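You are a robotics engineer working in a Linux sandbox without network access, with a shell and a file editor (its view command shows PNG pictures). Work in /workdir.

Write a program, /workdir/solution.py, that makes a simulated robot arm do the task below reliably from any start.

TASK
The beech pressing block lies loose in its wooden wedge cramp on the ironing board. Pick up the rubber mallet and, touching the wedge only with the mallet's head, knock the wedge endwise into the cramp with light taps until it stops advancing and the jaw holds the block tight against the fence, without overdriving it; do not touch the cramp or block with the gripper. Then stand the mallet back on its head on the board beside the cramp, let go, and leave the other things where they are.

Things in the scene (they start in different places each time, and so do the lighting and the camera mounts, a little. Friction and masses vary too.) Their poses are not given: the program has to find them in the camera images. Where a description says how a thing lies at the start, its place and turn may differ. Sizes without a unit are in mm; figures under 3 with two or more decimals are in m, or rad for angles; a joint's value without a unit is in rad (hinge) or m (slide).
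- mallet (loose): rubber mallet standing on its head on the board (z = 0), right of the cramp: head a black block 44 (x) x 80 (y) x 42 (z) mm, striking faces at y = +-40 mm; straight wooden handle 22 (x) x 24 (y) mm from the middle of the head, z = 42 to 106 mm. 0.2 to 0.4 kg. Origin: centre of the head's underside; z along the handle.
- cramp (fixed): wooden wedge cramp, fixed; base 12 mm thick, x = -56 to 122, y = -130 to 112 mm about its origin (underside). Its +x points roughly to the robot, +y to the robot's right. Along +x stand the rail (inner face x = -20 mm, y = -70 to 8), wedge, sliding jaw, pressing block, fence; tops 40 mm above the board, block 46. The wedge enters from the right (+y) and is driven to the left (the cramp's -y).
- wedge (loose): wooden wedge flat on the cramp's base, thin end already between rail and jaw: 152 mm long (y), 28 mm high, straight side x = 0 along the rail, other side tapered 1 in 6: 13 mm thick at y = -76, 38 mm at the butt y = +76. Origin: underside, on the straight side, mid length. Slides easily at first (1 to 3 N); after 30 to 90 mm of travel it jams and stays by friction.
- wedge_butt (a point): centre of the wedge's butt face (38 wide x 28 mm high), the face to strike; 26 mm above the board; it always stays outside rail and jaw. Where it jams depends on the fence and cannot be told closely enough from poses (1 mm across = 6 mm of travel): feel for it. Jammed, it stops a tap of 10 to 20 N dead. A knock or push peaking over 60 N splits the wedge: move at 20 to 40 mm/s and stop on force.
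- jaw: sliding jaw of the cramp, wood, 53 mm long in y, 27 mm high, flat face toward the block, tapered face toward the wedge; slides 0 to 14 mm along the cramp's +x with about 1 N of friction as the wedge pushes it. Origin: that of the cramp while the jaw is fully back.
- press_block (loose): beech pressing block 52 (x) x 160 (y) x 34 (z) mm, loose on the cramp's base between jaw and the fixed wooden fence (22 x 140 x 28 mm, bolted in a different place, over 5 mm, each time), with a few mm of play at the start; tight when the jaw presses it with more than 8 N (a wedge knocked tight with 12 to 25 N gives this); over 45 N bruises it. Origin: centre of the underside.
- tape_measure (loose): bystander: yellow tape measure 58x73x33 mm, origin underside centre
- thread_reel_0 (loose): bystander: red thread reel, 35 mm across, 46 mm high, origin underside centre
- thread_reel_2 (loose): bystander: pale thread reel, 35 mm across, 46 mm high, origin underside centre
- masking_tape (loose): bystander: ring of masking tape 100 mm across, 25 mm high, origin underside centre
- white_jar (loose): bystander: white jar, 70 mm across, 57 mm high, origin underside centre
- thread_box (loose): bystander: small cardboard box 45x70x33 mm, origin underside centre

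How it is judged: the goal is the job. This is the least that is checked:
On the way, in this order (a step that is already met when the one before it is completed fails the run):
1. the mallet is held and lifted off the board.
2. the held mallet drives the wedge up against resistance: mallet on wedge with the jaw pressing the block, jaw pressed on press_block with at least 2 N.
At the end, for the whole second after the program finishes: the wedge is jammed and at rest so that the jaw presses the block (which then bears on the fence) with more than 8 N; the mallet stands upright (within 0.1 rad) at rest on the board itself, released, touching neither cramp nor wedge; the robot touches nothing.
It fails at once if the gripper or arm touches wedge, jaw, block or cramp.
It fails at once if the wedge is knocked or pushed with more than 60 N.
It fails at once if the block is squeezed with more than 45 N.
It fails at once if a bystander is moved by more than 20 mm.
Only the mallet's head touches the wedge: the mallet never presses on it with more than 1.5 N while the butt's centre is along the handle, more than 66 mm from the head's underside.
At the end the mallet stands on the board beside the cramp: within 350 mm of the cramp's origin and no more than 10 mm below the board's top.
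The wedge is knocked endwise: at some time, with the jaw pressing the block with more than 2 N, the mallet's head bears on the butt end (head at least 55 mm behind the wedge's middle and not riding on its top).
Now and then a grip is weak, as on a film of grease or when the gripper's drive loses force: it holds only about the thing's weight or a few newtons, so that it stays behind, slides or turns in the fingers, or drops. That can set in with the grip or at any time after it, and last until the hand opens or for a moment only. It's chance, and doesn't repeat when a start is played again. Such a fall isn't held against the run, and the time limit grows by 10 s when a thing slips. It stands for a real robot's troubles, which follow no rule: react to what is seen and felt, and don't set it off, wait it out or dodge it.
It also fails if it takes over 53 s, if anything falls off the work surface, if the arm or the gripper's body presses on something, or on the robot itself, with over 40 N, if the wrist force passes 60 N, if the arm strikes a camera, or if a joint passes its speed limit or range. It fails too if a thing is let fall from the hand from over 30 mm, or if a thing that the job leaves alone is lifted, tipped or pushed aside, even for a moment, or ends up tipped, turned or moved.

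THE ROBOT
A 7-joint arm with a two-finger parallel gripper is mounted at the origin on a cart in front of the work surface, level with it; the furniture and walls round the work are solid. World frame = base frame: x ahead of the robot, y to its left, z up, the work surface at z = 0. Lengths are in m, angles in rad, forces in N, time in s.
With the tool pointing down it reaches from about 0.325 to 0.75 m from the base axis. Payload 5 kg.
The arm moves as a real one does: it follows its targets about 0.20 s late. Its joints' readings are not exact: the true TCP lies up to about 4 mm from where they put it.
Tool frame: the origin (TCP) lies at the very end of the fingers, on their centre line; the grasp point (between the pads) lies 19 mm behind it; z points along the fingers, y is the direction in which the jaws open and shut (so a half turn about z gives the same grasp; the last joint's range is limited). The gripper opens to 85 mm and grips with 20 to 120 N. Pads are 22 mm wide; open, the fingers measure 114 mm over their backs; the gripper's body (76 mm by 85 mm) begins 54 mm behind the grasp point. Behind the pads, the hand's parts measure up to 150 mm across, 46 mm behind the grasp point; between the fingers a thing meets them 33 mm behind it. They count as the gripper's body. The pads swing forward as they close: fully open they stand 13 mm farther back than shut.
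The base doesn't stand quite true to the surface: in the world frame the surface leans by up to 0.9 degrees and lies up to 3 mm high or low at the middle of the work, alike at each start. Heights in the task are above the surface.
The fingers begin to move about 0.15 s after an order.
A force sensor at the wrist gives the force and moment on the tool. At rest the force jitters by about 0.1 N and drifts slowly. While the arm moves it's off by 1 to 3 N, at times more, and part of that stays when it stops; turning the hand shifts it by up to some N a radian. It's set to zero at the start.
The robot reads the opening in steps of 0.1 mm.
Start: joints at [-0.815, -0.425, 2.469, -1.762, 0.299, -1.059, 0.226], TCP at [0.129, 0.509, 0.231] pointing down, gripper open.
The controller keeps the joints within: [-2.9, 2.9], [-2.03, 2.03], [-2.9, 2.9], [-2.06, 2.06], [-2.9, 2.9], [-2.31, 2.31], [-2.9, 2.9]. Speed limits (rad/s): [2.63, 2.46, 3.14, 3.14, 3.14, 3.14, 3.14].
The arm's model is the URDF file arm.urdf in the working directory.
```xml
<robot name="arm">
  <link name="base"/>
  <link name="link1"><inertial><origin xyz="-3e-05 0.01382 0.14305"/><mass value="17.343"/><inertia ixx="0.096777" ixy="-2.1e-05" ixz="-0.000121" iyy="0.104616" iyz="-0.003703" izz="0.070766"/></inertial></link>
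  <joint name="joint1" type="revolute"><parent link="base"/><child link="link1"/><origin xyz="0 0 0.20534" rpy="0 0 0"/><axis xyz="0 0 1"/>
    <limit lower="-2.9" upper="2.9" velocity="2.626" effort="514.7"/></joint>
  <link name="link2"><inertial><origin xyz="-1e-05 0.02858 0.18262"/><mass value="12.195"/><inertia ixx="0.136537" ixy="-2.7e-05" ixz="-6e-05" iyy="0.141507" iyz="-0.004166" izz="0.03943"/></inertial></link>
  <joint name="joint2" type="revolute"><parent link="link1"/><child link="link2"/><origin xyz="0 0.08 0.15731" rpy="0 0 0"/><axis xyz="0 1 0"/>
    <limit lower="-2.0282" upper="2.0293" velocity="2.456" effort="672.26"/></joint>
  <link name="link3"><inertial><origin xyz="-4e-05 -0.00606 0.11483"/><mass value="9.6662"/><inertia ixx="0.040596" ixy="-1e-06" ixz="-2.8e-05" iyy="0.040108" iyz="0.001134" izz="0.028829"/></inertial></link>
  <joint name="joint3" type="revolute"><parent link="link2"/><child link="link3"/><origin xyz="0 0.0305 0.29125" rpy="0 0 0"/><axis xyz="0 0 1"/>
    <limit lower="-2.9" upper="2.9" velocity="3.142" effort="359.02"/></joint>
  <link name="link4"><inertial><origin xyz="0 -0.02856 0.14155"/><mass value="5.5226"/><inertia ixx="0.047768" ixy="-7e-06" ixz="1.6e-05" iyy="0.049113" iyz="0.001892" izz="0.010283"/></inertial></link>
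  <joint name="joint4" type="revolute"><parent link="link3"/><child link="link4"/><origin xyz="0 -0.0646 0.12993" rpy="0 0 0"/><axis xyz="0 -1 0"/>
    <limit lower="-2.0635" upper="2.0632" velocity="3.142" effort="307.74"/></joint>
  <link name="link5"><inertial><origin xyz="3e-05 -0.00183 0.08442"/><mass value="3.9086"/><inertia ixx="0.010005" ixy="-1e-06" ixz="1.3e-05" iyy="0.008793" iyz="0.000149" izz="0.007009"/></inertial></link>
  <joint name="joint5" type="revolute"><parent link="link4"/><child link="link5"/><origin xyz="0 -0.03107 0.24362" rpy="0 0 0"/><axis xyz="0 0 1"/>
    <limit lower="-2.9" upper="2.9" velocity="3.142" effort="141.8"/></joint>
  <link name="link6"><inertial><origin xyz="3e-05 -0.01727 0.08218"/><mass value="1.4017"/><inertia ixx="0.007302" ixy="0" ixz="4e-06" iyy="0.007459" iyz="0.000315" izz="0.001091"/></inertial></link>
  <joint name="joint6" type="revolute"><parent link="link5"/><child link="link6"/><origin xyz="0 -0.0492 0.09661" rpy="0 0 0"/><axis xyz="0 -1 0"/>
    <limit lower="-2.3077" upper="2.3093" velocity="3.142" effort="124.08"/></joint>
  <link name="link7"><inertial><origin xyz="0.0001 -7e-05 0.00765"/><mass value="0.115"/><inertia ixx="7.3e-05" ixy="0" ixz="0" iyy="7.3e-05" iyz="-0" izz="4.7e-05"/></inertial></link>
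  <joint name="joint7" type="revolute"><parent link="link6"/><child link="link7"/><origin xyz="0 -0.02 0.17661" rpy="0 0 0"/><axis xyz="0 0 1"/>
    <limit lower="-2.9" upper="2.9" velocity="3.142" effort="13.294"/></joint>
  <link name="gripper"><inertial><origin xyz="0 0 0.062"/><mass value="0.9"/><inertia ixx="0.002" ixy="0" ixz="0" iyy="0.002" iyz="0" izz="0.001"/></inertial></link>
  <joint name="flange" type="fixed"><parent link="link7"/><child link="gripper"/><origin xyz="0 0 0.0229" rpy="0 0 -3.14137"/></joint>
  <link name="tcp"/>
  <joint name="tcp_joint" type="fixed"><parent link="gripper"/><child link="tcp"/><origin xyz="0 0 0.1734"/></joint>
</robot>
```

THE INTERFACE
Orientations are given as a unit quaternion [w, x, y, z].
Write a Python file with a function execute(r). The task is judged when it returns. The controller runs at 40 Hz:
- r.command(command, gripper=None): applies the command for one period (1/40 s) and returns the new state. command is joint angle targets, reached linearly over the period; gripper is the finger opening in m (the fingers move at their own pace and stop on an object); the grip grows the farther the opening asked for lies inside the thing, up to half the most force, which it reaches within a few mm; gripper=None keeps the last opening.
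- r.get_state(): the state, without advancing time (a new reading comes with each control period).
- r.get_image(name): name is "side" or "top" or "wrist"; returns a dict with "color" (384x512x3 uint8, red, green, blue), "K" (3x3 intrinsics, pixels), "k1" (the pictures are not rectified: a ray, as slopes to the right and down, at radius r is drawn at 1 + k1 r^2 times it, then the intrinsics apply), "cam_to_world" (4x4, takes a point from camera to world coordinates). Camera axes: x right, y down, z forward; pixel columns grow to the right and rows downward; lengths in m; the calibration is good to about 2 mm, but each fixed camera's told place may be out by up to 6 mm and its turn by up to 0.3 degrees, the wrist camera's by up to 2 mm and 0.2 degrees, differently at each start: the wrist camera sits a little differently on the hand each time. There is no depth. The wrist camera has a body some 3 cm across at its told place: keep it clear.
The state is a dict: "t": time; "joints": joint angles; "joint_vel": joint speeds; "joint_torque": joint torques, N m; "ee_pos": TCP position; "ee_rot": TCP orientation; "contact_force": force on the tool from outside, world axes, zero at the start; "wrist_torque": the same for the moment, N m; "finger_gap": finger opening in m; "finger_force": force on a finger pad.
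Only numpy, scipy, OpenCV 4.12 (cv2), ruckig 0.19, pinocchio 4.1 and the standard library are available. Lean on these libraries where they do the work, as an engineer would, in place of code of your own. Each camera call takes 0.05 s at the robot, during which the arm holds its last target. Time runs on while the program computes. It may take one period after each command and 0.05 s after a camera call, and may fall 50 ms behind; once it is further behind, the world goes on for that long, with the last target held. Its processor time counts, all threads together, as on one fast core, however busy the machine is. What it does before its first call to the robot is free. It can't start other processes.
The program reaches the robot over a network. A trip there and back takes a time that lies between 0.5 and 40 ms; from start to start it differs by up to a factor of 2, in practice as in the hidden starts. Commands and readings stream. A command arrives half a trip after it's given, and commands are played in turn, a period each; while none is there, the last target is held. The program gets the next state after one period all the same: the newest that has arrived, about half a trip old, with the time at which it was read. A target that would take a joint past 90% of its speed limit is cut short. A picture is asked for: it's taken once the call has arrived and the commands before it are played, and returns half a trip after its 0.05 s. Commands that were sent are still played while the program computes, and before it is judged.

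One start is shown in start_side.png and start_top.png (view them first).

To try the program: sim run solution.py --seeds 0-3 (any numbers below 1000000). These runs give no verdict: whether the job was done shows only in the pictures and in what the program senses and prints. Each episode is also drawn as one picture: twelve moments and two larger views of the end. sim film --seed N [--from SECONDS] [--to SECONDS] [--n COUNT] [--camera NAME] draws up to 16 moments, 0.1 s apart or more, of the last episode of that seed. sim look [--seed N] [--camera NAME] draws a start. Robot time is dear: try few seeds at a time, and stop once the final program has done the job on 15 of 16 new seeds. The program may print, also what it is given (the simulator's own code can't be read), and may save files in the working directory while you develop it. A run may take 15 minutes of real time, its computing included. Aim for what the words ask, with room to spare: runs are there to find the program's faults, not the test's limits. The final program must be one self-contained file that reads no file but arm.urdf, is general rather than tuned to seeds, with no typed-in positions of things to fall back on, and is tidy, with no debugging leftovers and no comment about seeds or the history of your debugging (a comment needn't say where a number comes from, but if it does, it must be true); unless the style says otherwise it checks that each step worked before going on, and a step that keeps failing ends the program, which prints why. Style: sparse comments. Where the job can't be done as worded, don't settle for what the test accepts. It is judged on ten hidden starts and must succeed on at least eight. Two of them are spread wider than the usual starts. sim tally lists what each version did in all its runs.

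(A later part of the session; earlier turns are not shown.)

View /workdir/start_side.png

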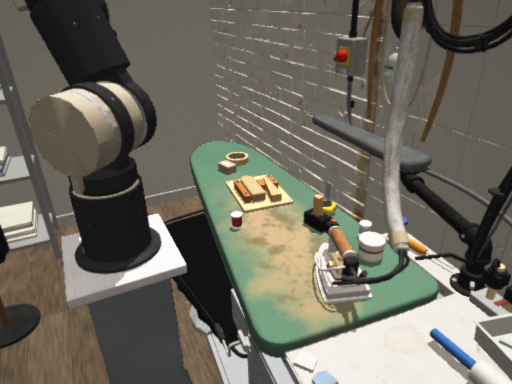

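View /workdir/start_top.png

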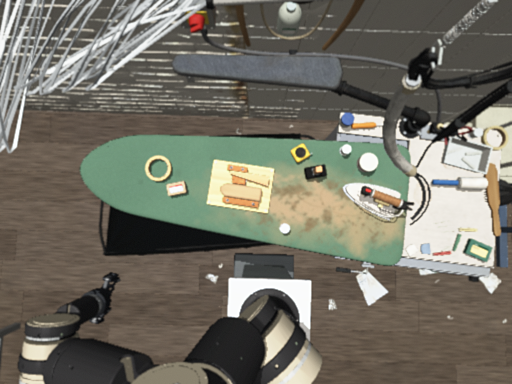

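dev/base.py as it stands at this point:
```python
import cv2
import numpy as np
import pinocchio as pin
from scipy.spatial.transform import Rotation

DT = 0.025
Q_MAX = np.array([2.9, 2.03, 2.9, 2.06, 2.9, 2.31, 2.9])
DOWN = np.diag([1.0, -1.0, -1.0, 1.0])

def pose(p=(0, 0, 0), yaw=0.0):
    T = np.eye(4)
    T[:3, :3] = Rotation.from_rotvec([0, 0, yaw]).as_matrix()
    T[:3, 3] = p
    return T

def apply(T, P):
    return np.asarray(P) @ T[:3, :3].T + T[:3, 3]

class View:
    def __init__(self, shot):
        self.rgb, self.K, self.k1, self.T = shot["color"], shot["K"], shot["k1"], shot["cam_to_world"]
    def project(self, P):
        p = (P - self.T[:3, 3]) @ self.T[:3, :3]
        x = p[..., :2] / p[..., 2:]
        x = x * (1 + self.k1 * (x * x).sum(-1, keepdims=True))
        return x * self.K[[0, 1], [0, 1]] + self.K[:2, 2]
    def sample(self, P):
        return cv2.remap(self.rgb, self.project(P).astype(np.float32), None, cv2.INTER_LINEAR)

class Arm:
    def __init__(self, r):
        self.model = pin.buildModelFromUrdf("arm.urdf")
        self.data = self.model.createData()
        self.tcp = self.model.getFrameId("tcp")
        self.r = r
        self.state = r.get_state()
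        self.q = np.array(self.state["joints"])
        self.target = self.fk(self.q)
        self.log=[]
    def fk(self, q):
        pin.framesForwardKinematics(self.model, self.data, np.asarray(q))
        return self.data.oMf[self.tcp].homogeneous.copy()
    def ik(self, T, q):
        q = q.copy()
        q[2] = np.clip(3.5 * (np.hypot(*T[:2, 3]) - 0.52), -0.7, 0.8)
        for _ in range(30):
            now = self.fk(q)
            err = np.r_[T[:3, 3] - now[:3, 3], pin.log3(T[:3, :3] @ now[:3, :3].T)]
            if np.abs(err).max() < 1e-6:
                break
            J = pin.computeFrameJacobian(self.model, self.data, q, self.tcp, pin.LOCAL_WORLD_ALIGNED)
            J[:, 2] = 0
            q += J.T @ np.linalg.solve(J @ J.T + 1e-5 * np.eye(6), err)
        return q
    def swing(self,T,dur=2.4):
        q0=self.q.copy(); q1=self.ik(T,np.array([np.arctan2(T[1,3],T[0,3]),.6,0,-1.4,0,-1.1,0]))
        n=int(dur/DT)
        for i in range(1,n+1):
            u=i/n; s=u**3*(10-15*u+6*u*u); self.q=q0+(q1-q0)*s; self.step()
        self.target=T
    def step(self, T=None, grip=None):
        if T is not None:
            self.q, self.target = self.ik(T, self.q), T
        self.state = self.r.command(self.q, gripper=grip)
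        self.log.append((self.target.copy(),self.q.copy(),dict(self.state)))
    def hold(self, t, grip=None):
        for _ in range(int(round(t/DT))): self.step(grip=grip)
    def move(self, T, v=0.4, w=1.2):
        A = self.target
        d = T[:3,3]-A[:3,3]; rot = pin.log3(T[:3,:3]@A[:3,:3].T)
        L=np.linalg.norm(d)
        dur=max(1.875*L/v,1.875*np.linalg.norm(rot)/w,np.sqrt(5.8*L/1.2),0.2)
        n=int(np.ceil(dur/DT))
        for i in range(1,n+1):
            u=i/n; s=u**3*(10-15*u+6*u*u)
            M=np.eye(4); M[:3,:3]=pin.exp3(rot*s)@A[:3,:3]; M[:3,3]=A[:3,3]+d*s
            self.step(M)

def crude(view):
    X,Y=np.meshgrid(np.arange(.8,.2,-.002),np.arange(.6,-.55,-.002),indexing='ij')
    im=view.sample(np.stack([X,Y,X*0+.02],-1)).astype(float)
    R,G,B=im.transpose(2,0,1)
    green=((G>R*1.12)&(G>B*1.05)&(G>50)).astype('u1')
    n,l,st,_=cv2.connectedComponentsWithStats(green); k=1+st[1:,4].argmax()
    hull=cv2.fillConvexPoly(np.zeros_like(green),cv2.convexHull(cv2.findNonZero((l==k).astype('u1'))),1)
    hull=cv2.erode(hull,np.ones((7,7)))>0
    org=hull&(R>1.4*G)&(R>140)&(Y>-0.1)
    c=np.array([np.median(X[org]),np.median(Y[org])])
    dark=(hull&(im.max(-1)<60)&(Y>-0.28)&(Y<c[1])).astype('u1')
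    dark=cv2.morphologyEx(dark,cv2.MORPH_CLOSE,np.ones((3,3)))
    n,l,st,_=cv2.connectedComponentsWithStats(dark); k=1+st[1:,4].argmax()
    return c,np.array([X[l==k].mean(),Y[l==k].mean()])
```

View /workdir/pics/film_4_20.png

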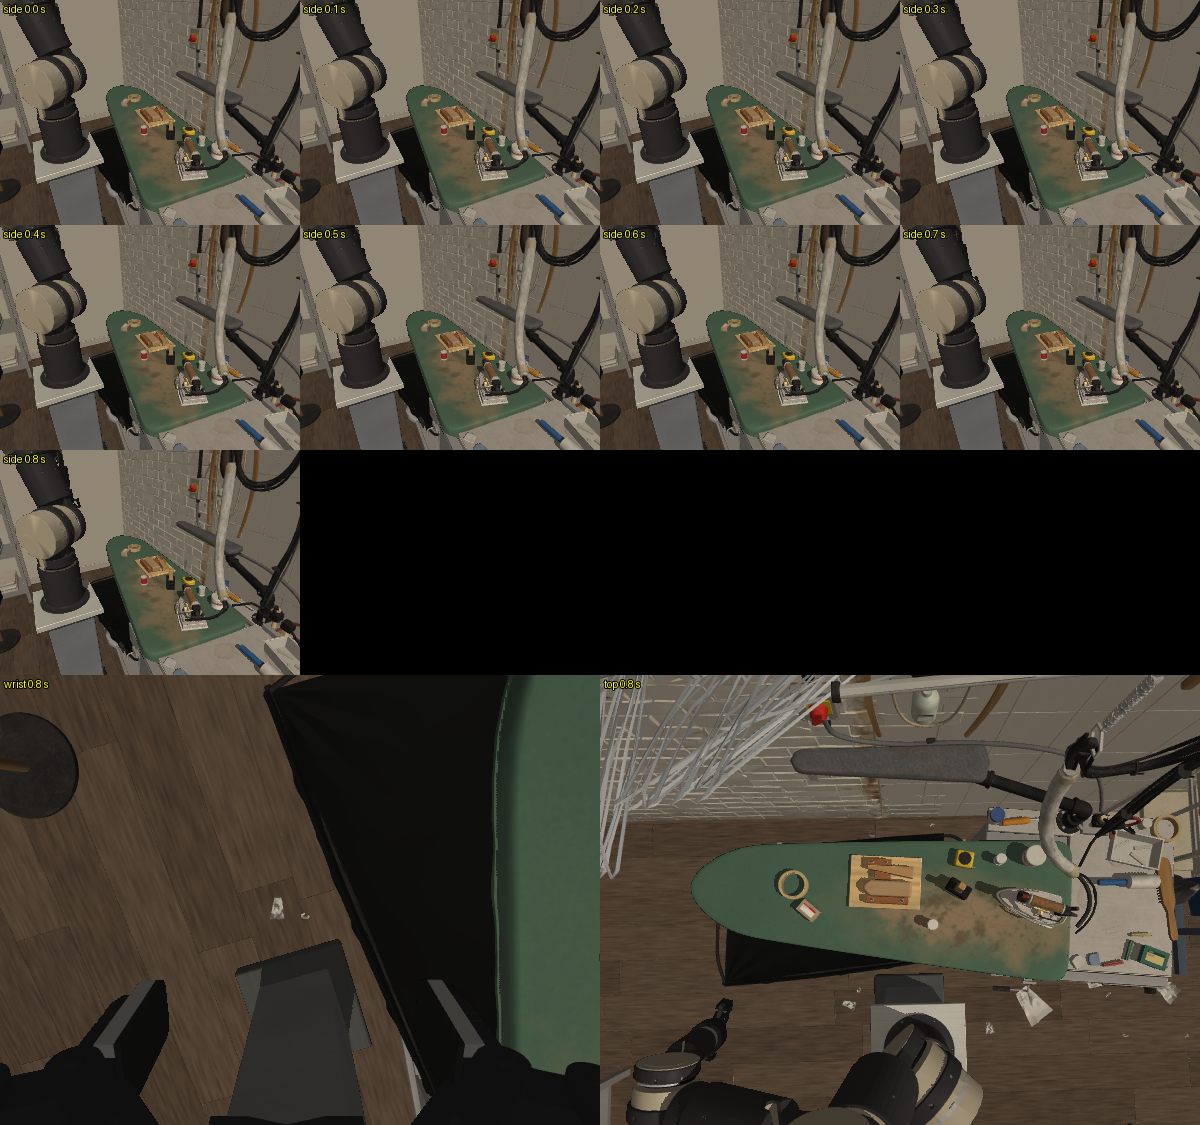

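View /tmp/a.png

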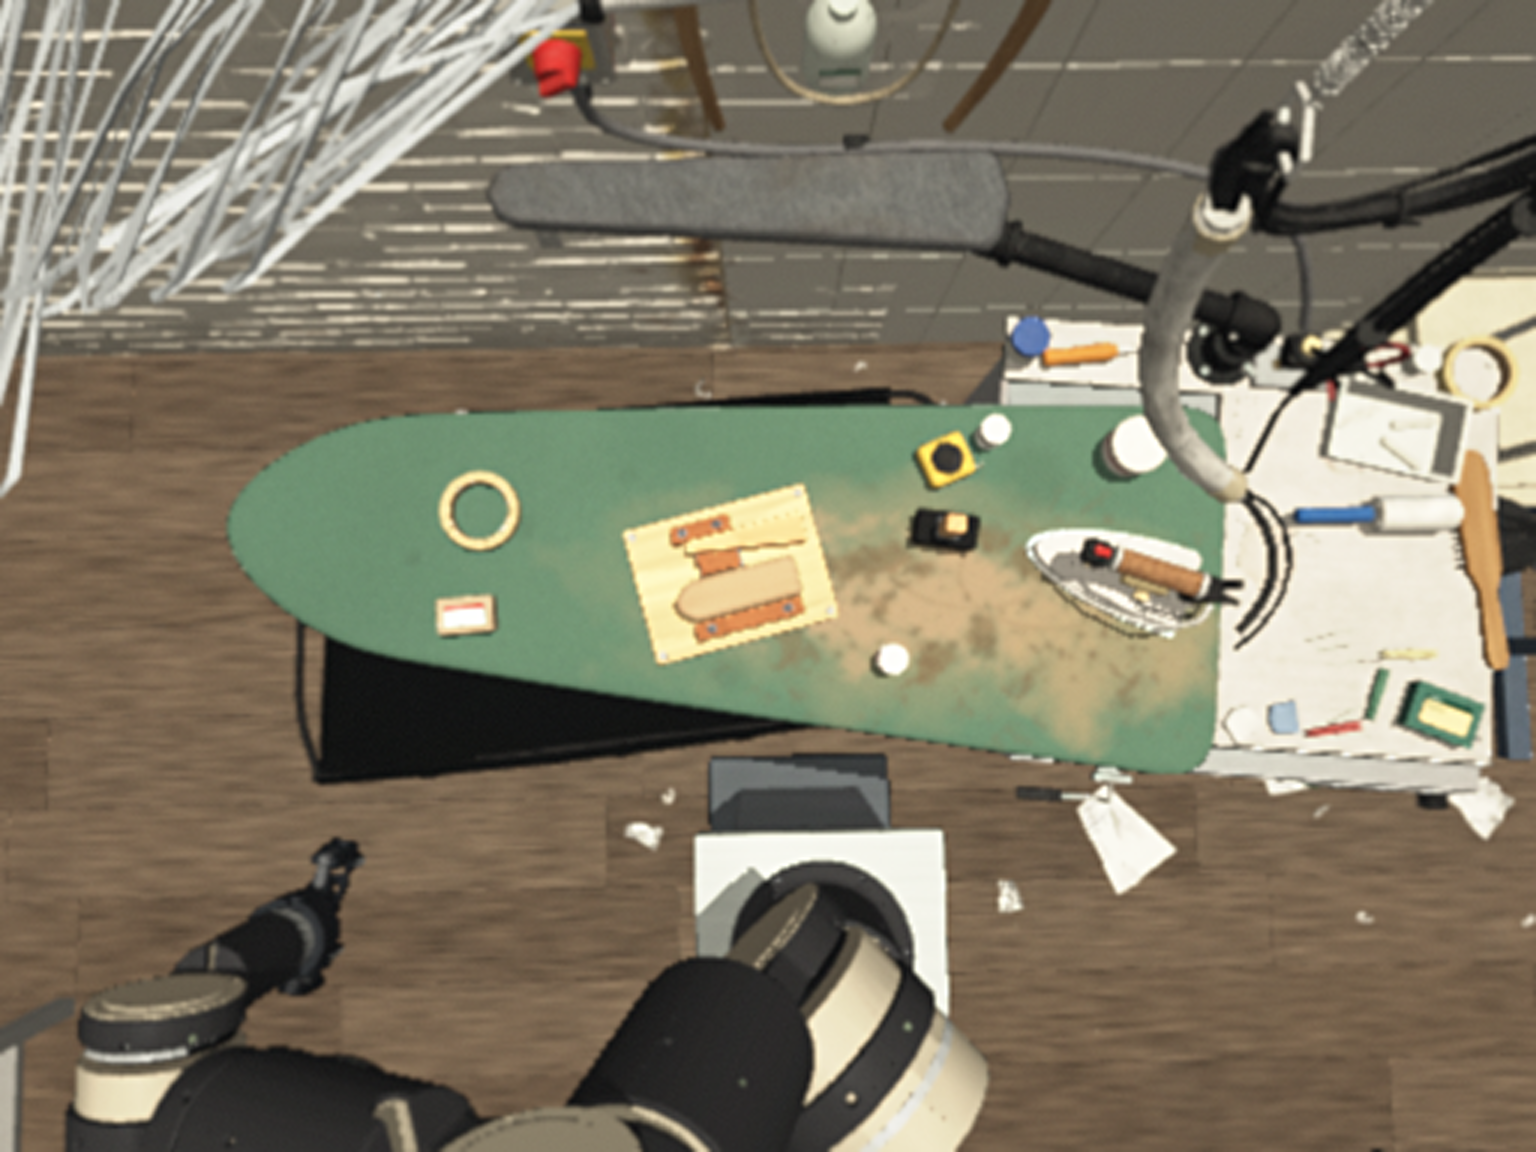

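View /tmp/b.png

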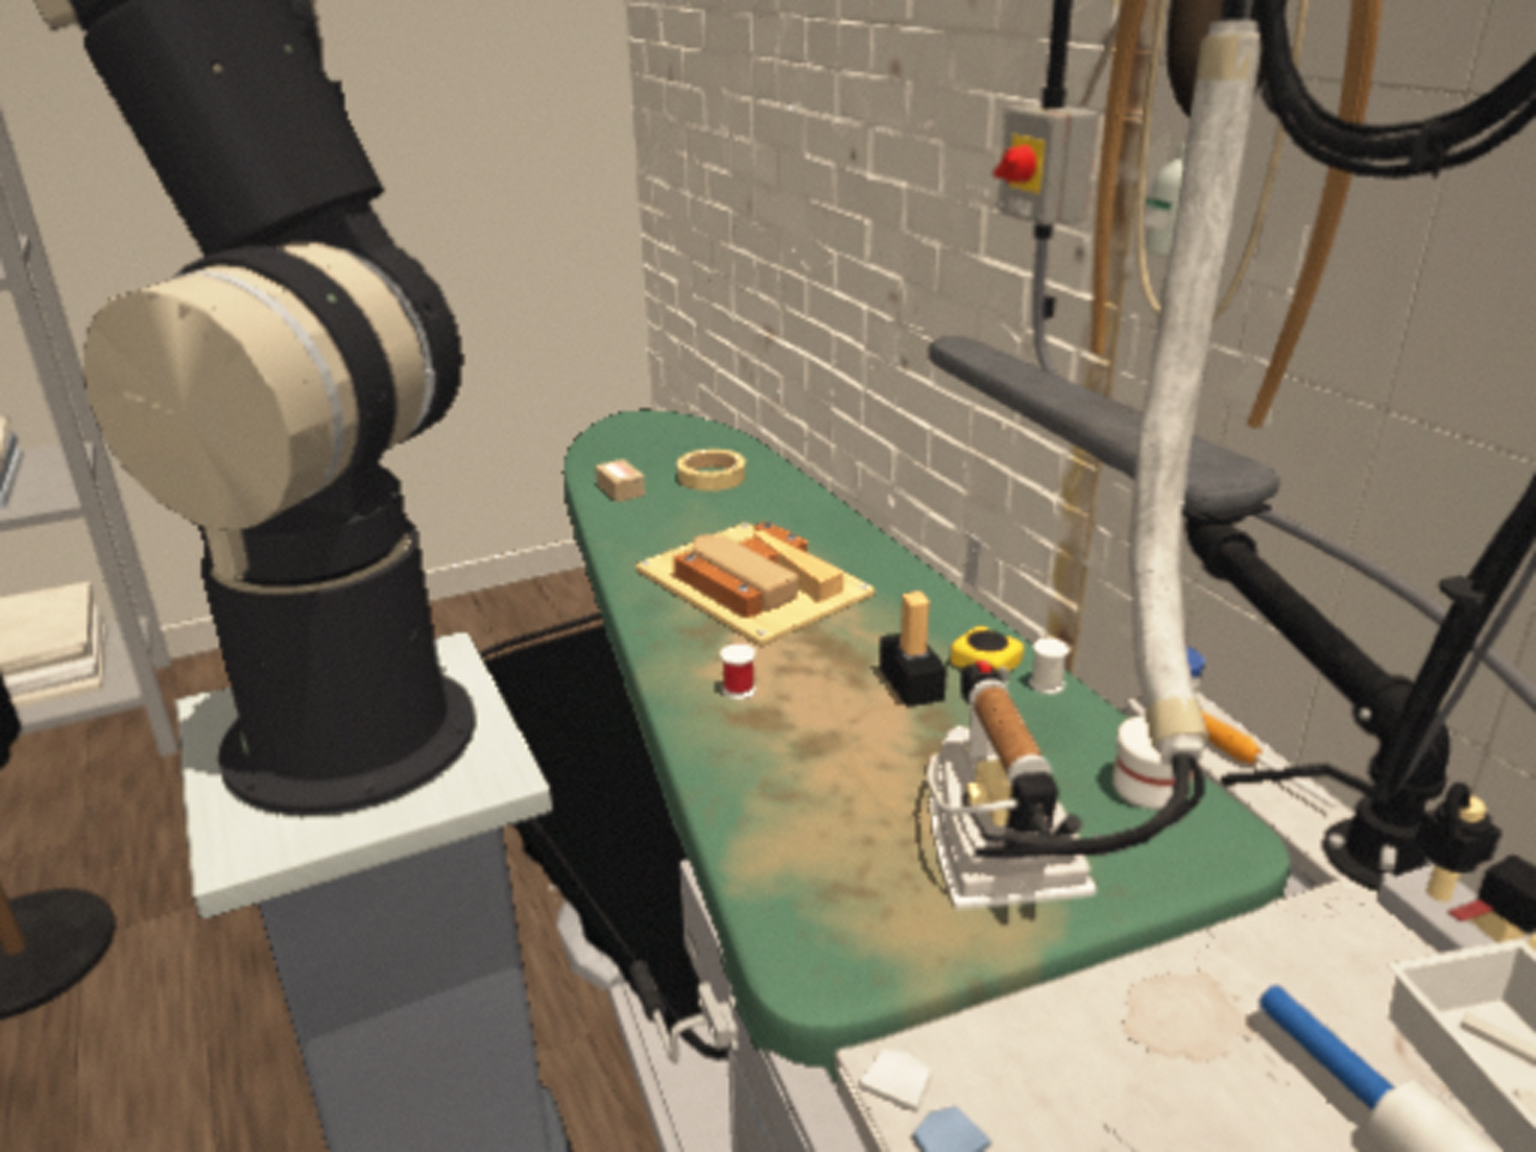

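```bash
cd /workdir; sim film --seed 20 --camera top --from 0 --to 0.8 --n 4; python3 -c "
import cv2,numpy as np
a=[cv2.imread(f'pics/look_{i}.png')[280:,:200] for i in (1,2,4,6)]
cv2.imwrite('/tmp/a.png',cv2.resize(np.vstack([np.hstack(a[:2]),np.hstack(a[2:])]),None,fx=4,fy=4,interpolation=cv2.INTER_CUBIC))
"
cat > dev/t.py <<'E'
import sys;sys.path.insert(0,'dev')
from base import *
import pickle,glob
np.set_printoptions(precision=3,suppress=True)
d=pickle.load(open(glob.glob('dev/data/p0*')[0],'rb'))
class F:
    def get_state(s): return d['s']
    def command(s,q,gripper=None): return d['s']
a=Arm(F());a.swing(pose([.579,.106,.22])@DOWN)
for i in range(0,30,3):
    a.fk(a.log[i][1]);print(i*DT,*[a.data.oMi[k].translation for k in (4,5,6)],View(d['top']).project(np.array([a.data.oMi[k].translation for k in (4,5,6)])).round().ravel())
E
python3 dev/t.py
```

View /tmp/a.png

```text
picture: /workdir/pics/part_0_20.png
0.0 [0.023 0.21  0.763] [0.058 0.426 0.651] [0.109 0.509 0.604] [180. 422.  86. 377.  58. 345.]
0.07500000000000001 [0.023 0.21  0.763] [0.058 0.426 0.652] [0.109 0.509 0.605] [180. 422.  86. 377.  58. 345.]
0.15000000000000002 [0.024 0.209 0.764] [0.059 0.425 0.653] [0.11  0.509 0.607] [181. 422.  86. 377.  57. 345.]
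0.225 [0.024 0.206 0.765] [0.061 0.424 0.657] [0.112 0.507 0.611] [182. 422.  86. 377.  57. 344.]
0.30000000000000004 [0.025 0.202 0.767] [0.064 0.421 0.663] [0.116 0.505 0.619] [185. 422.  86. 377.  56. 343.]
0.375 [0.027 0.195 0.769] [0.069 0.417 0.672] [0.122 0.501 0.631] [188. 421.  86. 376.  55. 342.]
0.45 [0.029 0.187 0.773] [0.076 0.411 0.683] [0.131 0.496 0.645] [193. 421.  86. 375.  54. 340.]
0.525 [0.033 0.176 0.776] [0.085 0.403 0.697] [0.143 0.488 0.663] [199. 420.  88. 373.  53. 337.]
0.6000000000000001 [0.038 0.163 0.78 ] [0.097 0.392 0.713] [0.157 0.477 0.684] [206. 418.  90. 369.  53. 333.]
0.675 [0.044 0.149 0.784] [0.112 0.379 0.729] [0.176 0.463 0.705] [214. 415.  93. 364.  55. 327.]
```

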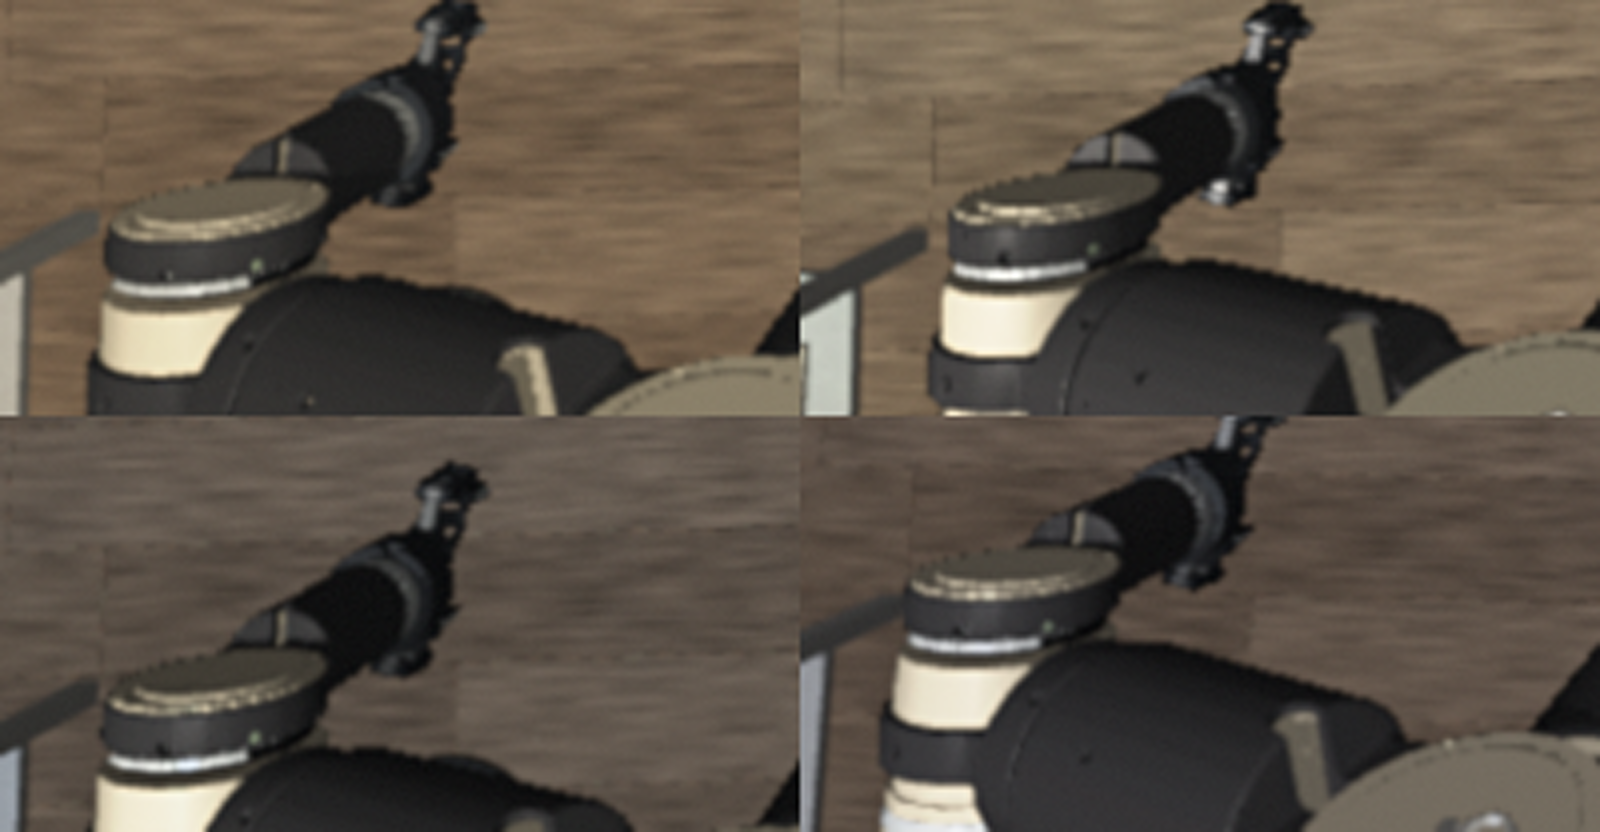

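View /workdir/pics/part_0_20.png

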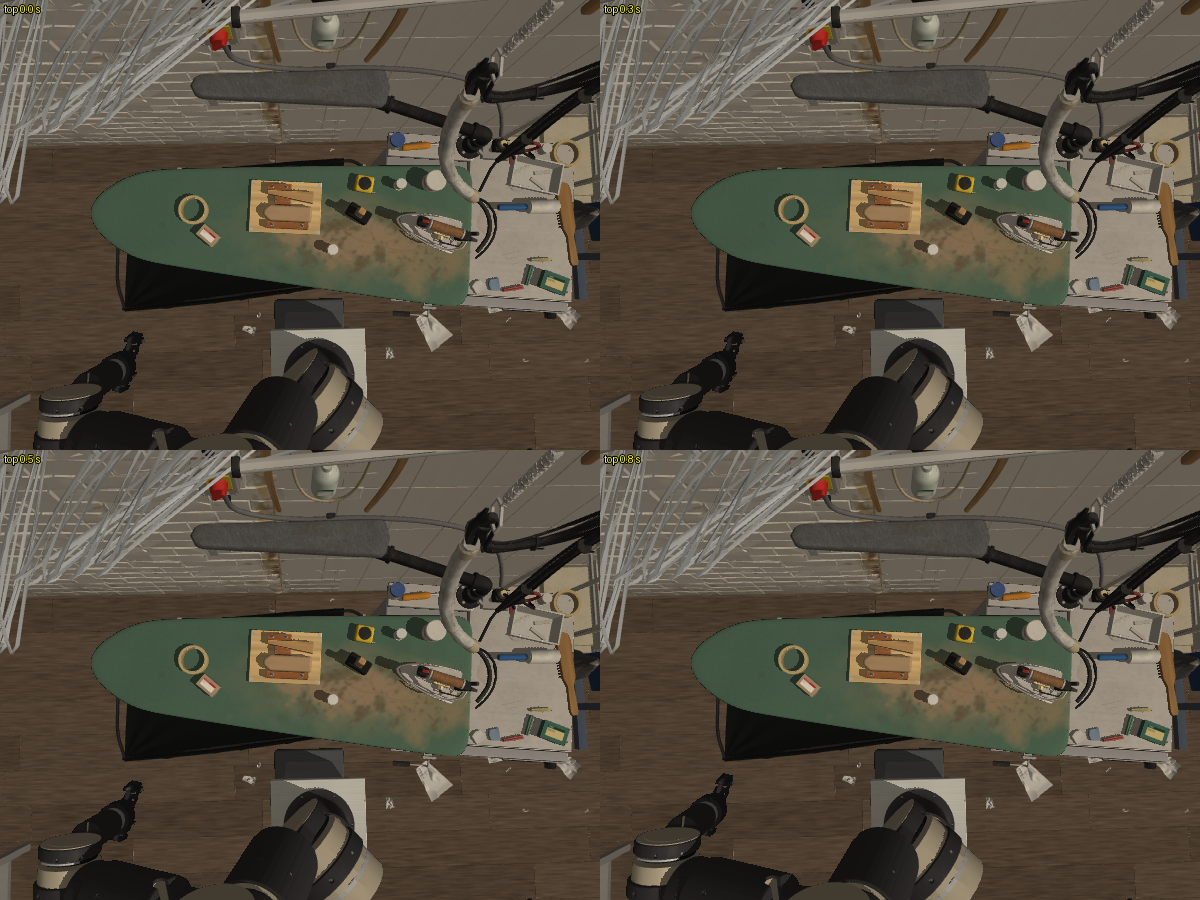

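```bash
cd /workdir; python3 - <<'E'
s=open('dev/base.py').read()
s=s.replace("q[2] = np.clip(3.5 * (np.hypot(*T[:2, 3]) - 0.52), -0.7, 0.8)","q[2] = 2.05")
a=s.index('    def swing(');b=s.index('    def step(')
s=s[:a]+'''    def swing(self,T):
        q0=self.q.copy(); low=self.ik(self.target,q0)
        q1=low.copy(); q1[0]+=np.arctan2(T[1,3],T[0,3])-np.arctan2(self.target[1,3],self.target[0,3]); q1=self.ik(T,q1)
        e=lambda u:(lambda u:u**3*(10-15*u+6*u*u))(np.clip(u,0,1))
        for t in np.arange(DT,2.3+1e-6,DT):
            self.q=q0+(low-q0)*e(t/1.0)+(q1-low)*e((t-.5)/1.8); self.step()
        self.target=T
'''+s[b:]
open('dev/base.py','w').write(s)
E
cat > dev/t.py <<'E'
import sys;sys.path.insert(0,'dev')
from base import *
import pickle,glob
np.set_printoptions(precision=3,suppress=True)
d=pickle.load(open(glob.glob('dev/data/p0*')[0],'rb'))
class F:
    def get_state(s): return d['s']
    def command(s,q,gripper=None): return d['s']
a=Arm(F());a.swing(pose([.55,.106,.2])@DOWN)
Q=np.array([l[1] for l in a.log]);print(np.abs(np.diff(Q,axis=0)).max(0)/DT)
for i in range(0,len(Q),5):
    T=a.fk(Q[i]);P=[a.data.oMi[k].translation.copy() for k in (3,4,5,6)]
    P.insert(1,a.data.oMi[3].act(np.array([0,0,.13])))
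    S=np.vstack([np.linspace(P[k],P[k+1],20) for k in range(4)])
    print(round(i*DT,2),P[2],P[3],T[:3,3],[round(np.linalg.norm(S-h,axis=1).min(),3) for h in ([.115,.29,.8],[.05,.29,.8],[-.02,.29,.8])])
for p in ([.38,0,.08],[.42,0,.06],[.46,0,.06],[.42,-.22,.06],[.66,-.24,.06],[.66,-.24,.2],[.7,0,.08],[.45,.1,.2]):
    for pitch in (0,.15,.3):
        T=pose(p)@DOWN;T[:3,:3]=T[:3,:3]@pin.exp3(np.array([0,-pitch,0]))
        q=a.ik(T,a.q);a.fk(q);print(p,pitch,q,a.data.oMi[4].translation,a.data.oMi[6].translation)
E
python3 dev/t.py
```

```text
[1.288 0.508 0.785 0.114 0.695 0.189 0.722]
0.0 [0.023 0.21  0.763] [0.058 0.426 0.651] [0.129 0.509 0.231] [np.float64(0.109), np.float64(0.072), np.float64(0.086)]
0.12 [0.021 0.212 0.762] [0.057 0.428 0.651] [0.129 0.508 0.23 ] [np.float64(0.11), np.float64(0.073), np.float64(0.085)]
0.25 [0.01  0.217 0.759] [0.056 0.432 0.648] [0.131 0.505 0.228] [np.float64(0.117), np.float64(0.076), np.float64(0.079)]
0.38 [-0.009  0.227  0.753] [0.053 0.439 0.645] [0.132 0.501 0.226] [np.float64(0.132), np.float64(0.086), np.float64(0.074)]
0.5 [-0.034  0.237  0.744] [0.047 0.446 0.643] [0.133 0.5   0.225] [np.float64(0.152), np.float64(0.102), np.float64(0.074)]
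0.62 [-0.056  0.246  0.734] [0.043 0.451 0.642] [0.134 0.502 0.227] [np.float64(0.17), np.float64(0.121), np.float64(0.083)]
0.75 [-0.067  0.254  0.726] [0.048 0.454 0.642] [0.146 0.503 0.229] [np.float64(0.179), np.float64(0.131), np.float64(0.092)]
0.88 [-0.062  0.263  0.72 ] [0.07  0.454 0.641] [0.173 0.498 0.229] [np.float64(0.174), np.float64(0.129), np.float64(0.093)]
1.0 [-0.041  0.271  0.716] [0.109 0.45  0.638] [0.216 0.484 0.227] [np.float64(0.158), np.float64(0.118), np.float64(0.088)]
1.12 [-0.01   0.279  0.712] [0.16  0.438 0.635] [0.271 0.46  0.225] [np.float64(0.138), np.float64(0.105), np.float64(0.089)]
1.25 [0.028 0.284 0.707] [0.22  0.417 0.632] [0.333 0.423 0.221] [np.float64(0.12), np.float64(0.096), np.float64(0.105)]
1.38 [0.071 0.284 0.702] [0.281 0.386 0.627] [0.394 0.373 0.217] [np.float64(0.108), np.float64(0.101), np.float64(0.134)]
1.5 [0.114 0.276 0.696] [0.338 0.344 0.623] [0.448 0.314 0.213] [np.float64(0.105), np.float64(0.123), np.float64(0.17)]
1.62 [0.153 0.263 0.69 ] [0.386 0.299 0.619] [0.49  0.253 0.209] [np.float64(0.119), np.float64(0.153), np.float64(0.206)]
1.75 [0.186 0.248 0.686] [0.421 0.255 0.615] [0.519 0.197 0.206] [np.float64(0.141), np.float64(0.183), np.float64(0.238)]
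1.88 [0.209 0.233 0.682] [0.444 0.219 0.612] [0.536 0.153 0.203] [np.float64(0.161), np.float64(0.206), np.float64(0.263)]
2.0 [0.224 0.223 0.68 ] [0.458 0.195 0.61 ] [0.545 0.123 0.201] [np.float64(0.176), np.float64(0.222), np.float64(0.279)]
2.12 [0.231 0.218 0.679] [0.464 0.183 0.609] [0.549 0.109 0.2  ] [np.float64(0.183), np.float64(0.229), np.float64(0.286)]
2.25 [0.232 0.216 0.678] [0.465 0.181 0.609] [0.55  0.106 0.2  ] [np.float64(0.184), np.float64(0.231), np.float64(0.288)]
[0.38, 0, 0.08] 0 [-1.904 -0.947  2.05  -2.26   1.284 -0.85  -0.757] [0.233 0.246 0.655] [0.394 0.015 0.453]
[0.38, 0, 0.08] 0.15 [-1.984 -1.052  2.05  -2.1    1.172 -1.049 -0.655] [0.264 0.253 0.621] [0.448 0.016 0.447]
[0.38, 0, 0.08] 0.3 [-2.065 -1.164  2.05  -1.933  1.11  -1.247 -0.593] [0.296 0.254 0.582] [0.501 0.017 0.433]
[0.42, 0, 0.06] 0 [-1.984 -1.082  2.05  -2.136  1.346 -0.933 -0.783] [0.267 0.259 0.611] [0.434 0.014 0.433]
[0.42, 0, 0.06] 0.15 [-2.054 -1.163  2.05  -1.97   1.22  -1.112 -0.656] [0.293 0.257 0.582] [0.488 0.016 0.427]
[0.42, 0, 0.06] 0.3 [-2.13  -1.255  2.05  -1.796  1.148 -1.299 -0.57 ] [0.322 0.25  0.548] [0.541 0.017 0.413]
[0.46, 0, 0.06] 0 [-2.036 -1.116  2.05  -2.01   1.3   -0.974 -0.708] [0.284 0.253 0.599] [0.473 0.015 0.433]
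[0.46, 0, 0.06] 0.15 [-2.109 -1.194  2.05  -1.836  1.188 -1.158 -0.587] [0.31  0.246 0.571] [0.527 0.017 0.427]
[0.46, 0, 0.06] 0.3 [-2.188 -1.282  2.05  -1.651  1.126 -1.349 -0.5  ] [0.339 0.235 0.538] [0.579 0.018 0.413]
[0.42, -0.22, 0.06] 0 [-2.537 -1.128  2.05  -1.965  1.285 -0.989 -1.164] [0.373 0.087 0.595] [ 0.438 -0.212  0.433]
[0.42, -0.22, 0.06] 0.15 [-2.551 -1.208  2.05  -1.813  1.143 -1.121 -0.988] [0.388 0.091 0.566] [ 0.492 -0.209  0.426]
[0.42, -0.22, 0.06] 0.3 [-2.583 -1.297  2.05  -1.648  1.046 -1.275 -0.858] [0.405 0.088 0.532] [ 0.545 -0.207  0.412]
[0.66, -0.24, 0.06] 0 [-2.781 -1.365  2.05  -1.051  1.138 -1.276 -0.574] [0.424 0.01  0.505] [ 0.671 -0.223  0.433]
[0.66, -0.24, 0.06] 0.15 [-2.893 -1.452  2.05  -0.717  1.066 -1.497 -0.382] [ 0.433 -0.035  0.469] [ 0.723 -0.221  0.428]
[0.66, -0.24, 0.06] 0.3 [-2.929 -1.5    2.05  -0.589  1.015 -1.669 -0.321] [ 0.436 -0.049  0.45 ] [ 0.741 -0.214  0.416]
[0.66, -0.24, 0.2] 0 [-2.808 -1.168  2.05  -0.914  0.962 -1.474 -0.451] [ 0.391 -0.013  0.58 ] [ 0.669 -0.222  0.573]
[0.66, -0.24, 0.2] 0.15 [-2.971 -1.302  2.05  -0.484  0.989 -1.744 -0.259] [ 0.409 -0.072  0.53 ] [ 0.721 -0.221  0.568]
[0.66, -0.24, 0.2] 0.3 [-3.216 -1.393  2.05   0.156  1.231 -1.992  0.175] [ 0.393 -0.17   0.493] [ 0.721 -0.21   0.599]
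[0.7, 0, 0.08] 0 [-2.427 -1.33   2.05  -1.055  1.11  -1.295 -0.217] [0.391 0.153 0.519] [0.704 0.02  0.453]
[0.7, 0, 0.08] 0.15 [-2.579 -1.424  2.05  -0.688  1.094 -1.543 -0.046] [0.42  0.099 0.481] [0.757 0.02  0.449]
[0.7, 0, 0.08] 0.3 [-2.821 -1.558  2.05  -0.097  1.159 -1.829  0.24 ] [ 0.443 -0.     0.425] [0.789 0.017 0.438]
[0.45, 0.1, 0.2] 0 [-1.636 -0.55   2.05  -1.991  0.599 -0.967  0.112] [0.151 0.162 0.752] [0.448 0.12  0.573]
[0.45, 0.1, 0.2] 0.15 [-1.825 -0.764  2.05  -1.781  0.757 -1.24  -0.045] [0.199 0.207 0.707] [0.507 0.12  0.569]
[0.45, 0.1, 0.2] 0.3 [-1.971 -0.929  2.05  -1.586  0.842 -1.481 -0.103] [0.247 0.224 0.661] [0.562 0.12  0.556]
```

```bash
cd /workdir; python3 - <<'E'
s=open('dev/base.py').read()
s=s.replace("q[2] = 2.05","q[1] = -1.25").replace("J[:, 2] = 0","J[:, 1] = 0")
s=s.replace("q += J.T @ np.linalg.solve(J @ J.T + 1e-5 * np.eye(6), err)","dq = J.T @ np.linalg.solve(J @ J.T + 1e-5 * np.eye(6), err)\n            q += dq / max(1.0, np.abs(dq).max() / 0.3)")
s=s.replace("low=self.ik(self.target,q0)","low=self.ik(pose([0,0,-.04])@self.target,q0)").replace("e(t/1.0)+(q1-low)*e((t-.5)/1.8)","e(t/1.4)+(q1-low)*e((t-.6)/1.8)").replace("2.3+1e-6","2.4+1e-6")
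open('dev/base.py','w').write(s)
s=open('dev/t.py').read()
s=s.replace("[round(np.linalg.norm(S-h,axis=1).min(),3) for h in ([.115,.29,.8],[.05,.29,.8],[-.02,.29,.8])]","np.array([np.linalg.norm(S-h,axis=1).min() for h in ([.115,.29,.8],[.05,.29,.8],[-.02,.29,.8])]),T[2,2].round(2)")
s=s.replace("a.data.oMi[6].translation)","a.data.oMi[6].translation,np.linalg.svd(np.delete(pin.computeFrameJacobian(a.model,a.data,q,a.tcp,pin.LOCAL_WORLD_ALIGNED),1,1))[1][-1].round(3))")
open('dev/t.py','w').write(s)
E
python3 dev/t.py
```

```text
[1.241 1.104 1.151 0.157 1.277 0.6   1.131]
0.0 [0.023 0.21  0.763] [0.058 0.426 0.651] [0.129 0.509 0.231] [0.109 0.072 0.086] -1.0
0.12 [0.021 0.212 0.762] [0.058 0.428 0.65 ] [0.13  0.507 0.23 ] [0.11  0.073 0.085] -1.0
0.25 [0.011 0.221 0.757] [0.059 0.433 0.645] [0.134 0.497 0.224] [0.118 0.077 0.08 ] -1.0
0.38 [-0.01   0.237  0.747] [0.06  0.444 0.635] [0.141 0.481 0.215] [0.135 0.088 0.074] -1.0
0.5 [-0.039  0.259  0.728] [0.061 0.457 0.622] [0.146 0.463 0.206] [0.163 0.115 0.08 ] -0.99
0.62 [-0.074  0.285  0.701] [0.059 0.469 0.609] [0.147 0.453 0.199] [0.202 0.156 0.113] -0.99
0.75 [-0.107  0.31   0.666] [0.056 0.48  0.597] [0.148 0.456 0.195] [0.242 0.201 0.161] -0.99
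0.88 [-0.127  0.333  0.628] [0.06  0.488 0.588] [0.159 0.466 0.194] [0.271 0.238 0.206] -0.99
1.0 [-0.126  0.356  0.594] [0.078 0.492 0.58 ] [0.185 0.475 0.193] [0.286 0.261 0.238] -1.0
1.12 [-0.103  0.376  0.57 ] [0.114 0.49  0.575] [0.228 0.472 0.193] [0.288 0.272 0.256] -1.0
1.25 [-0.06   0.39   0.559] [0.169 0.478 0.573] [0.284 0.452 0.194] [0.281 0.272 0.264] -1.0
1.38 [-0.004  0.396  0.557] [0.234 0.454 0.573] [0.346 0.413 0.195] [0.271 0.267 0.266] -1.0
1.5 [0.057 0.392 0.557] [0.301 0.417 0.574] [0.406 0.361 0.196] [0.262 0.264 0.275] -1.0
1.62 [0.116 0.379 0.557] [0.361 0.37  0.574] [0.458 0.302 0.197] [0.258 0.267 0.292] -1.0
1.75 [0.167 0.359 0.557] [0.409 0.321 0.575] [0.497 0.241 0.198] [0.258 0.279 0.315] -1.0
1.88 [0.207 0.338 0.557] [0.444 0.275 0.576] [0.523 0.187 0.199] [0.264 0.293 0.336] -1.0
2.0 [0.235 0.319 0.557] [0.466 0.239 0.576] [0.539 0.145 0.199] [0.273 0.307 0.353] -1.0
2.12 [0.251 0.307 0.557] [0.478 0.216 0.577] [0.547 0.119 0.2  ] [0.279 0.316 0.364] -1.0
2.25 [0.257 0.301 0.557] [0.483 0.206 0.577] [0.55  0.108 0.2  ] [0.282 0.32  0.369] -1.0
2.38 [0.259 0.3   0.557] [0.484 0.205 0.577] [0.55  0.106 0.2  ] [0.283 0.321 0.37 ] -1.0
[0.38, 0, 0.08] 0 [-1.936 -1.25   1.826 -2.235  1.462 -1.178 -0.966] [0.254 0.31  0.555] [0.396 0.011 0.453] 0.174
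[0.38, 0, 0.08] 0.15 [-1.994 -1.25   1.889 -2.08   1.308 -1.247 -0.806] [0.275 0.293 0.554] [0.45  0.014 0.447] 0.2
[0.38, 0, 0.08] 0.3 [-2.064 -1.25   1.972 -1.924  1.176 -1.327 -0.662] [0.3   0.271 0.552] [0.502 0.016 0.433] 0.211
[0.42, 0, 0.06] 0 [-1.989 -1.25   1.911 -2.124  1.458 -1.12  -0.89 ] [0.275 0.294 0.553] [0.436 0.013 0.433] 0.184
[0.42, 0, 0.06] 0.15 [-2.052 -1.25   1.971 -1.962  1.289 -1.201 -0.72 ] [0.297 0.275 0.552] [0.489 0.015 0.427] 0.204
[0.42, 0, 0.06] 0.3 [-2.13  -1.25   2.055 -1.796  1.143 -1.294 -0.566] [0.322 0.249 0.55 ] [0.54  0.017 0.413] 0.198
[0.46, 0, 0.06] 0 [-2.035 -1.25   1.929 -1.999  1.405 -1.122 -0.797] [0.29  0.281 0.553] [0.474 0.014 0.433] 0.195
[0.46, 0, 0.06] 0.15 [-2.106 -1.25   1.994 -1.831  1.239 -1.215 -0.629] [0.312 0.258 0.551] [0.527 0.016 0.427] 0.199
[0.46, 0, 0.06] 0.3 [-2.191 -1.25   2.086 -1.654  1.093 -1.319 -0.475] [0.338 0.228 0.549] [0.579 0.018 0.414] 0.183
[0.42, -0.22, 0.06] 0 [-2.535 -1.25   1.937 -1.954  1.386 -1.123 -1.246] [0.389 0.107 0.553] [ 0.439 -0.214  0.433] 0.197
[0.42, -0.22, 0.06] 0.15 [-2.55  -1.25   2.007 -1.808  1.184 -1.163 -1.022] [0.393 0.098 0.551] [ 0.493 -0.21   0.426] 0.194
[0.42, -0.22, 0.06] 0.3 [-2.587 -1.25   2.103 -1.655  0.995 -1.234 -0.817] [0.4   0.079 0.548] [ 0.544 -0.206  0.412] 0.179
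[0.66, -0.24, 0.06] 0 [-2.798 -1.25   2.271 -1.075  0.906 -1.172 -0.474] [ 0.413 -0.014  0.542] [ 0.669 -0.222  0.433] 0.102
[0.66, -0.24, 0.06] 0.15 [-2.936 -1.25   2.589 -0.777  0.528 -1.369 -0.189] [ 0.415 -0.083  0.528] [ 0.719 -0.22   0.428] 0.054
[0.66, -0.24, 0.06] 0.3 [-3.134 -1.25   3.25  -0.409 -0.068 -1.699  0.171] [ 0.403 -0.172  0.489] [ 0.745 -0.235  0.455] 0.006
[0.66, -0.24, 0.2] 0 [-2.818 -1.25   1.882 -0.887  1.128 -1.544 -0.507] [ 0.402 -0.002  0.554] [ 0.67  -0.223  0.573] 0.109
[0.66, -0.24, 0.2] 0.15 [-2.958 -1.25   2.208 -0.518  0.833 -1.711 -0.229] [ 0.404 -0.077  0.545] [ 0.72  -0.221  0.568] 0.048
[0.66, -0.24, 0.2] 0.3 [-3.138 -1.25   3.439 -0.045 -0.193 -2.132  0.208] [ 0.406 -0.171  0.478] [ 0.739 -0.244  0.557] 0.001
[0.7, 0, 0.08] 0 [-2.437 -1.25   2.201 -1.072  0.953 -1.223 -0.15 ] [0.388 0.135 0.545] [0.703 0.02  0.453] 0.108
[0.7, 0, 0.08] 0.15 [-2.607 -1.25   2.52  -0.743  0.632 -1.426  0.107] [0.417 0.057 0.531] [0.754 0.02  0.449] 0.055
[0.7, 0, 0.08] 0.3 [-2.849 -1.25   3.352 -0.325 -0.062 -1.779  0.502] [ 0.437 -0.05   0.483] [ 0.783 -0.004  0.471] 0.004
[0.45, 0.1, 0.2] 0 [-1.818 -1.25   1.516 -1.855  1.248 -1.532 -0.534] [0.197 0.342 0.557] [0.46  0.117 0.573] 0.209
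[0.45, 0.1, 0.2] 0.15 [-1.912 -1.25   1.598 -1.696  1.19  -1.641 -0.452] [0.233 0.32  0.557] [0.514 0.118 0.567] 0.203
[0.45, 0.1, 0.2] 0.3 [-2.006 -1.25   1.697 -1.533  1.138 -1.744 -0.363] [0.268 0.294 0.556] [0.567 0.119 0.554] 0.189
```

```bash
cd /workdir; sed -i 's/c\[1\],.22\]/c[1],.20]/g; s/m\[1\],.22\]/m[1],.20]/' dev/p1_tail.py; cat dev/base.py dev/p1_tail.py > dev/p1.py; sim run dev/p1.py --seeds 7; cat > dev/show1.py <<'E'
import pickle,glob,cv2,numpy as np
for k,f in enumerate(sorted(glob.glob('dev/data/p1*'))):
    d=pickle.load(open(f,'rb'))
    ims=[w[0]['color'] for w in d['w']]+[d['side2']['color'],d['top2']['color']]
    cv2.imwrite(f'/tmp/w{k}.png',np.vstack([np.hstack(ims[:3]),np.hstack(ims[3:])])[...,::-1])
E
python3 dev/show1.py
```

View /tmp/w0.png

```text
seed 7: ran (8.87 s)
  peaks (forces smoothed over 0.04 s; joint_speed as a share of its limit): {'wrist_N': 1.23, 'joint_speed': 0.45}
  printed:
    [0.462 0.134] [ 0.5797 -0.1565]
    3.2333 [-1.9151 -1.25    1.6128 -1.5681  1.2496 -1.5318 -0.3288] [-0.019  -0.4246 -0.1484] [-0.      0.0003  0.    ]
    4.5167 [-2.0209 -1.25    1.7542 -1.6959  1.2682 -1.3581 -0.5132] [-0.1198 -0.3595  0.107 ] [0.0001 0.0007 0.0003]
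    6.1917 [-2.5545 -1.25    1.7208 -1.253   1.2195 -1.5346 -0.6354] [-0.1745 -0.3475 -0.0857] [ 0.0005  0.0025 -0.    ]
    7.35 [-2.4923 -1.25    1.8312 -1.4558  1.2145 -1.3627 -0.7268] [ 0.1446 -0.0985  0.0152] [ 0.     -0.0009  0.0005]
seed 7 drawn, picture: /workdir/pics/film_5_7.png
1 run
```

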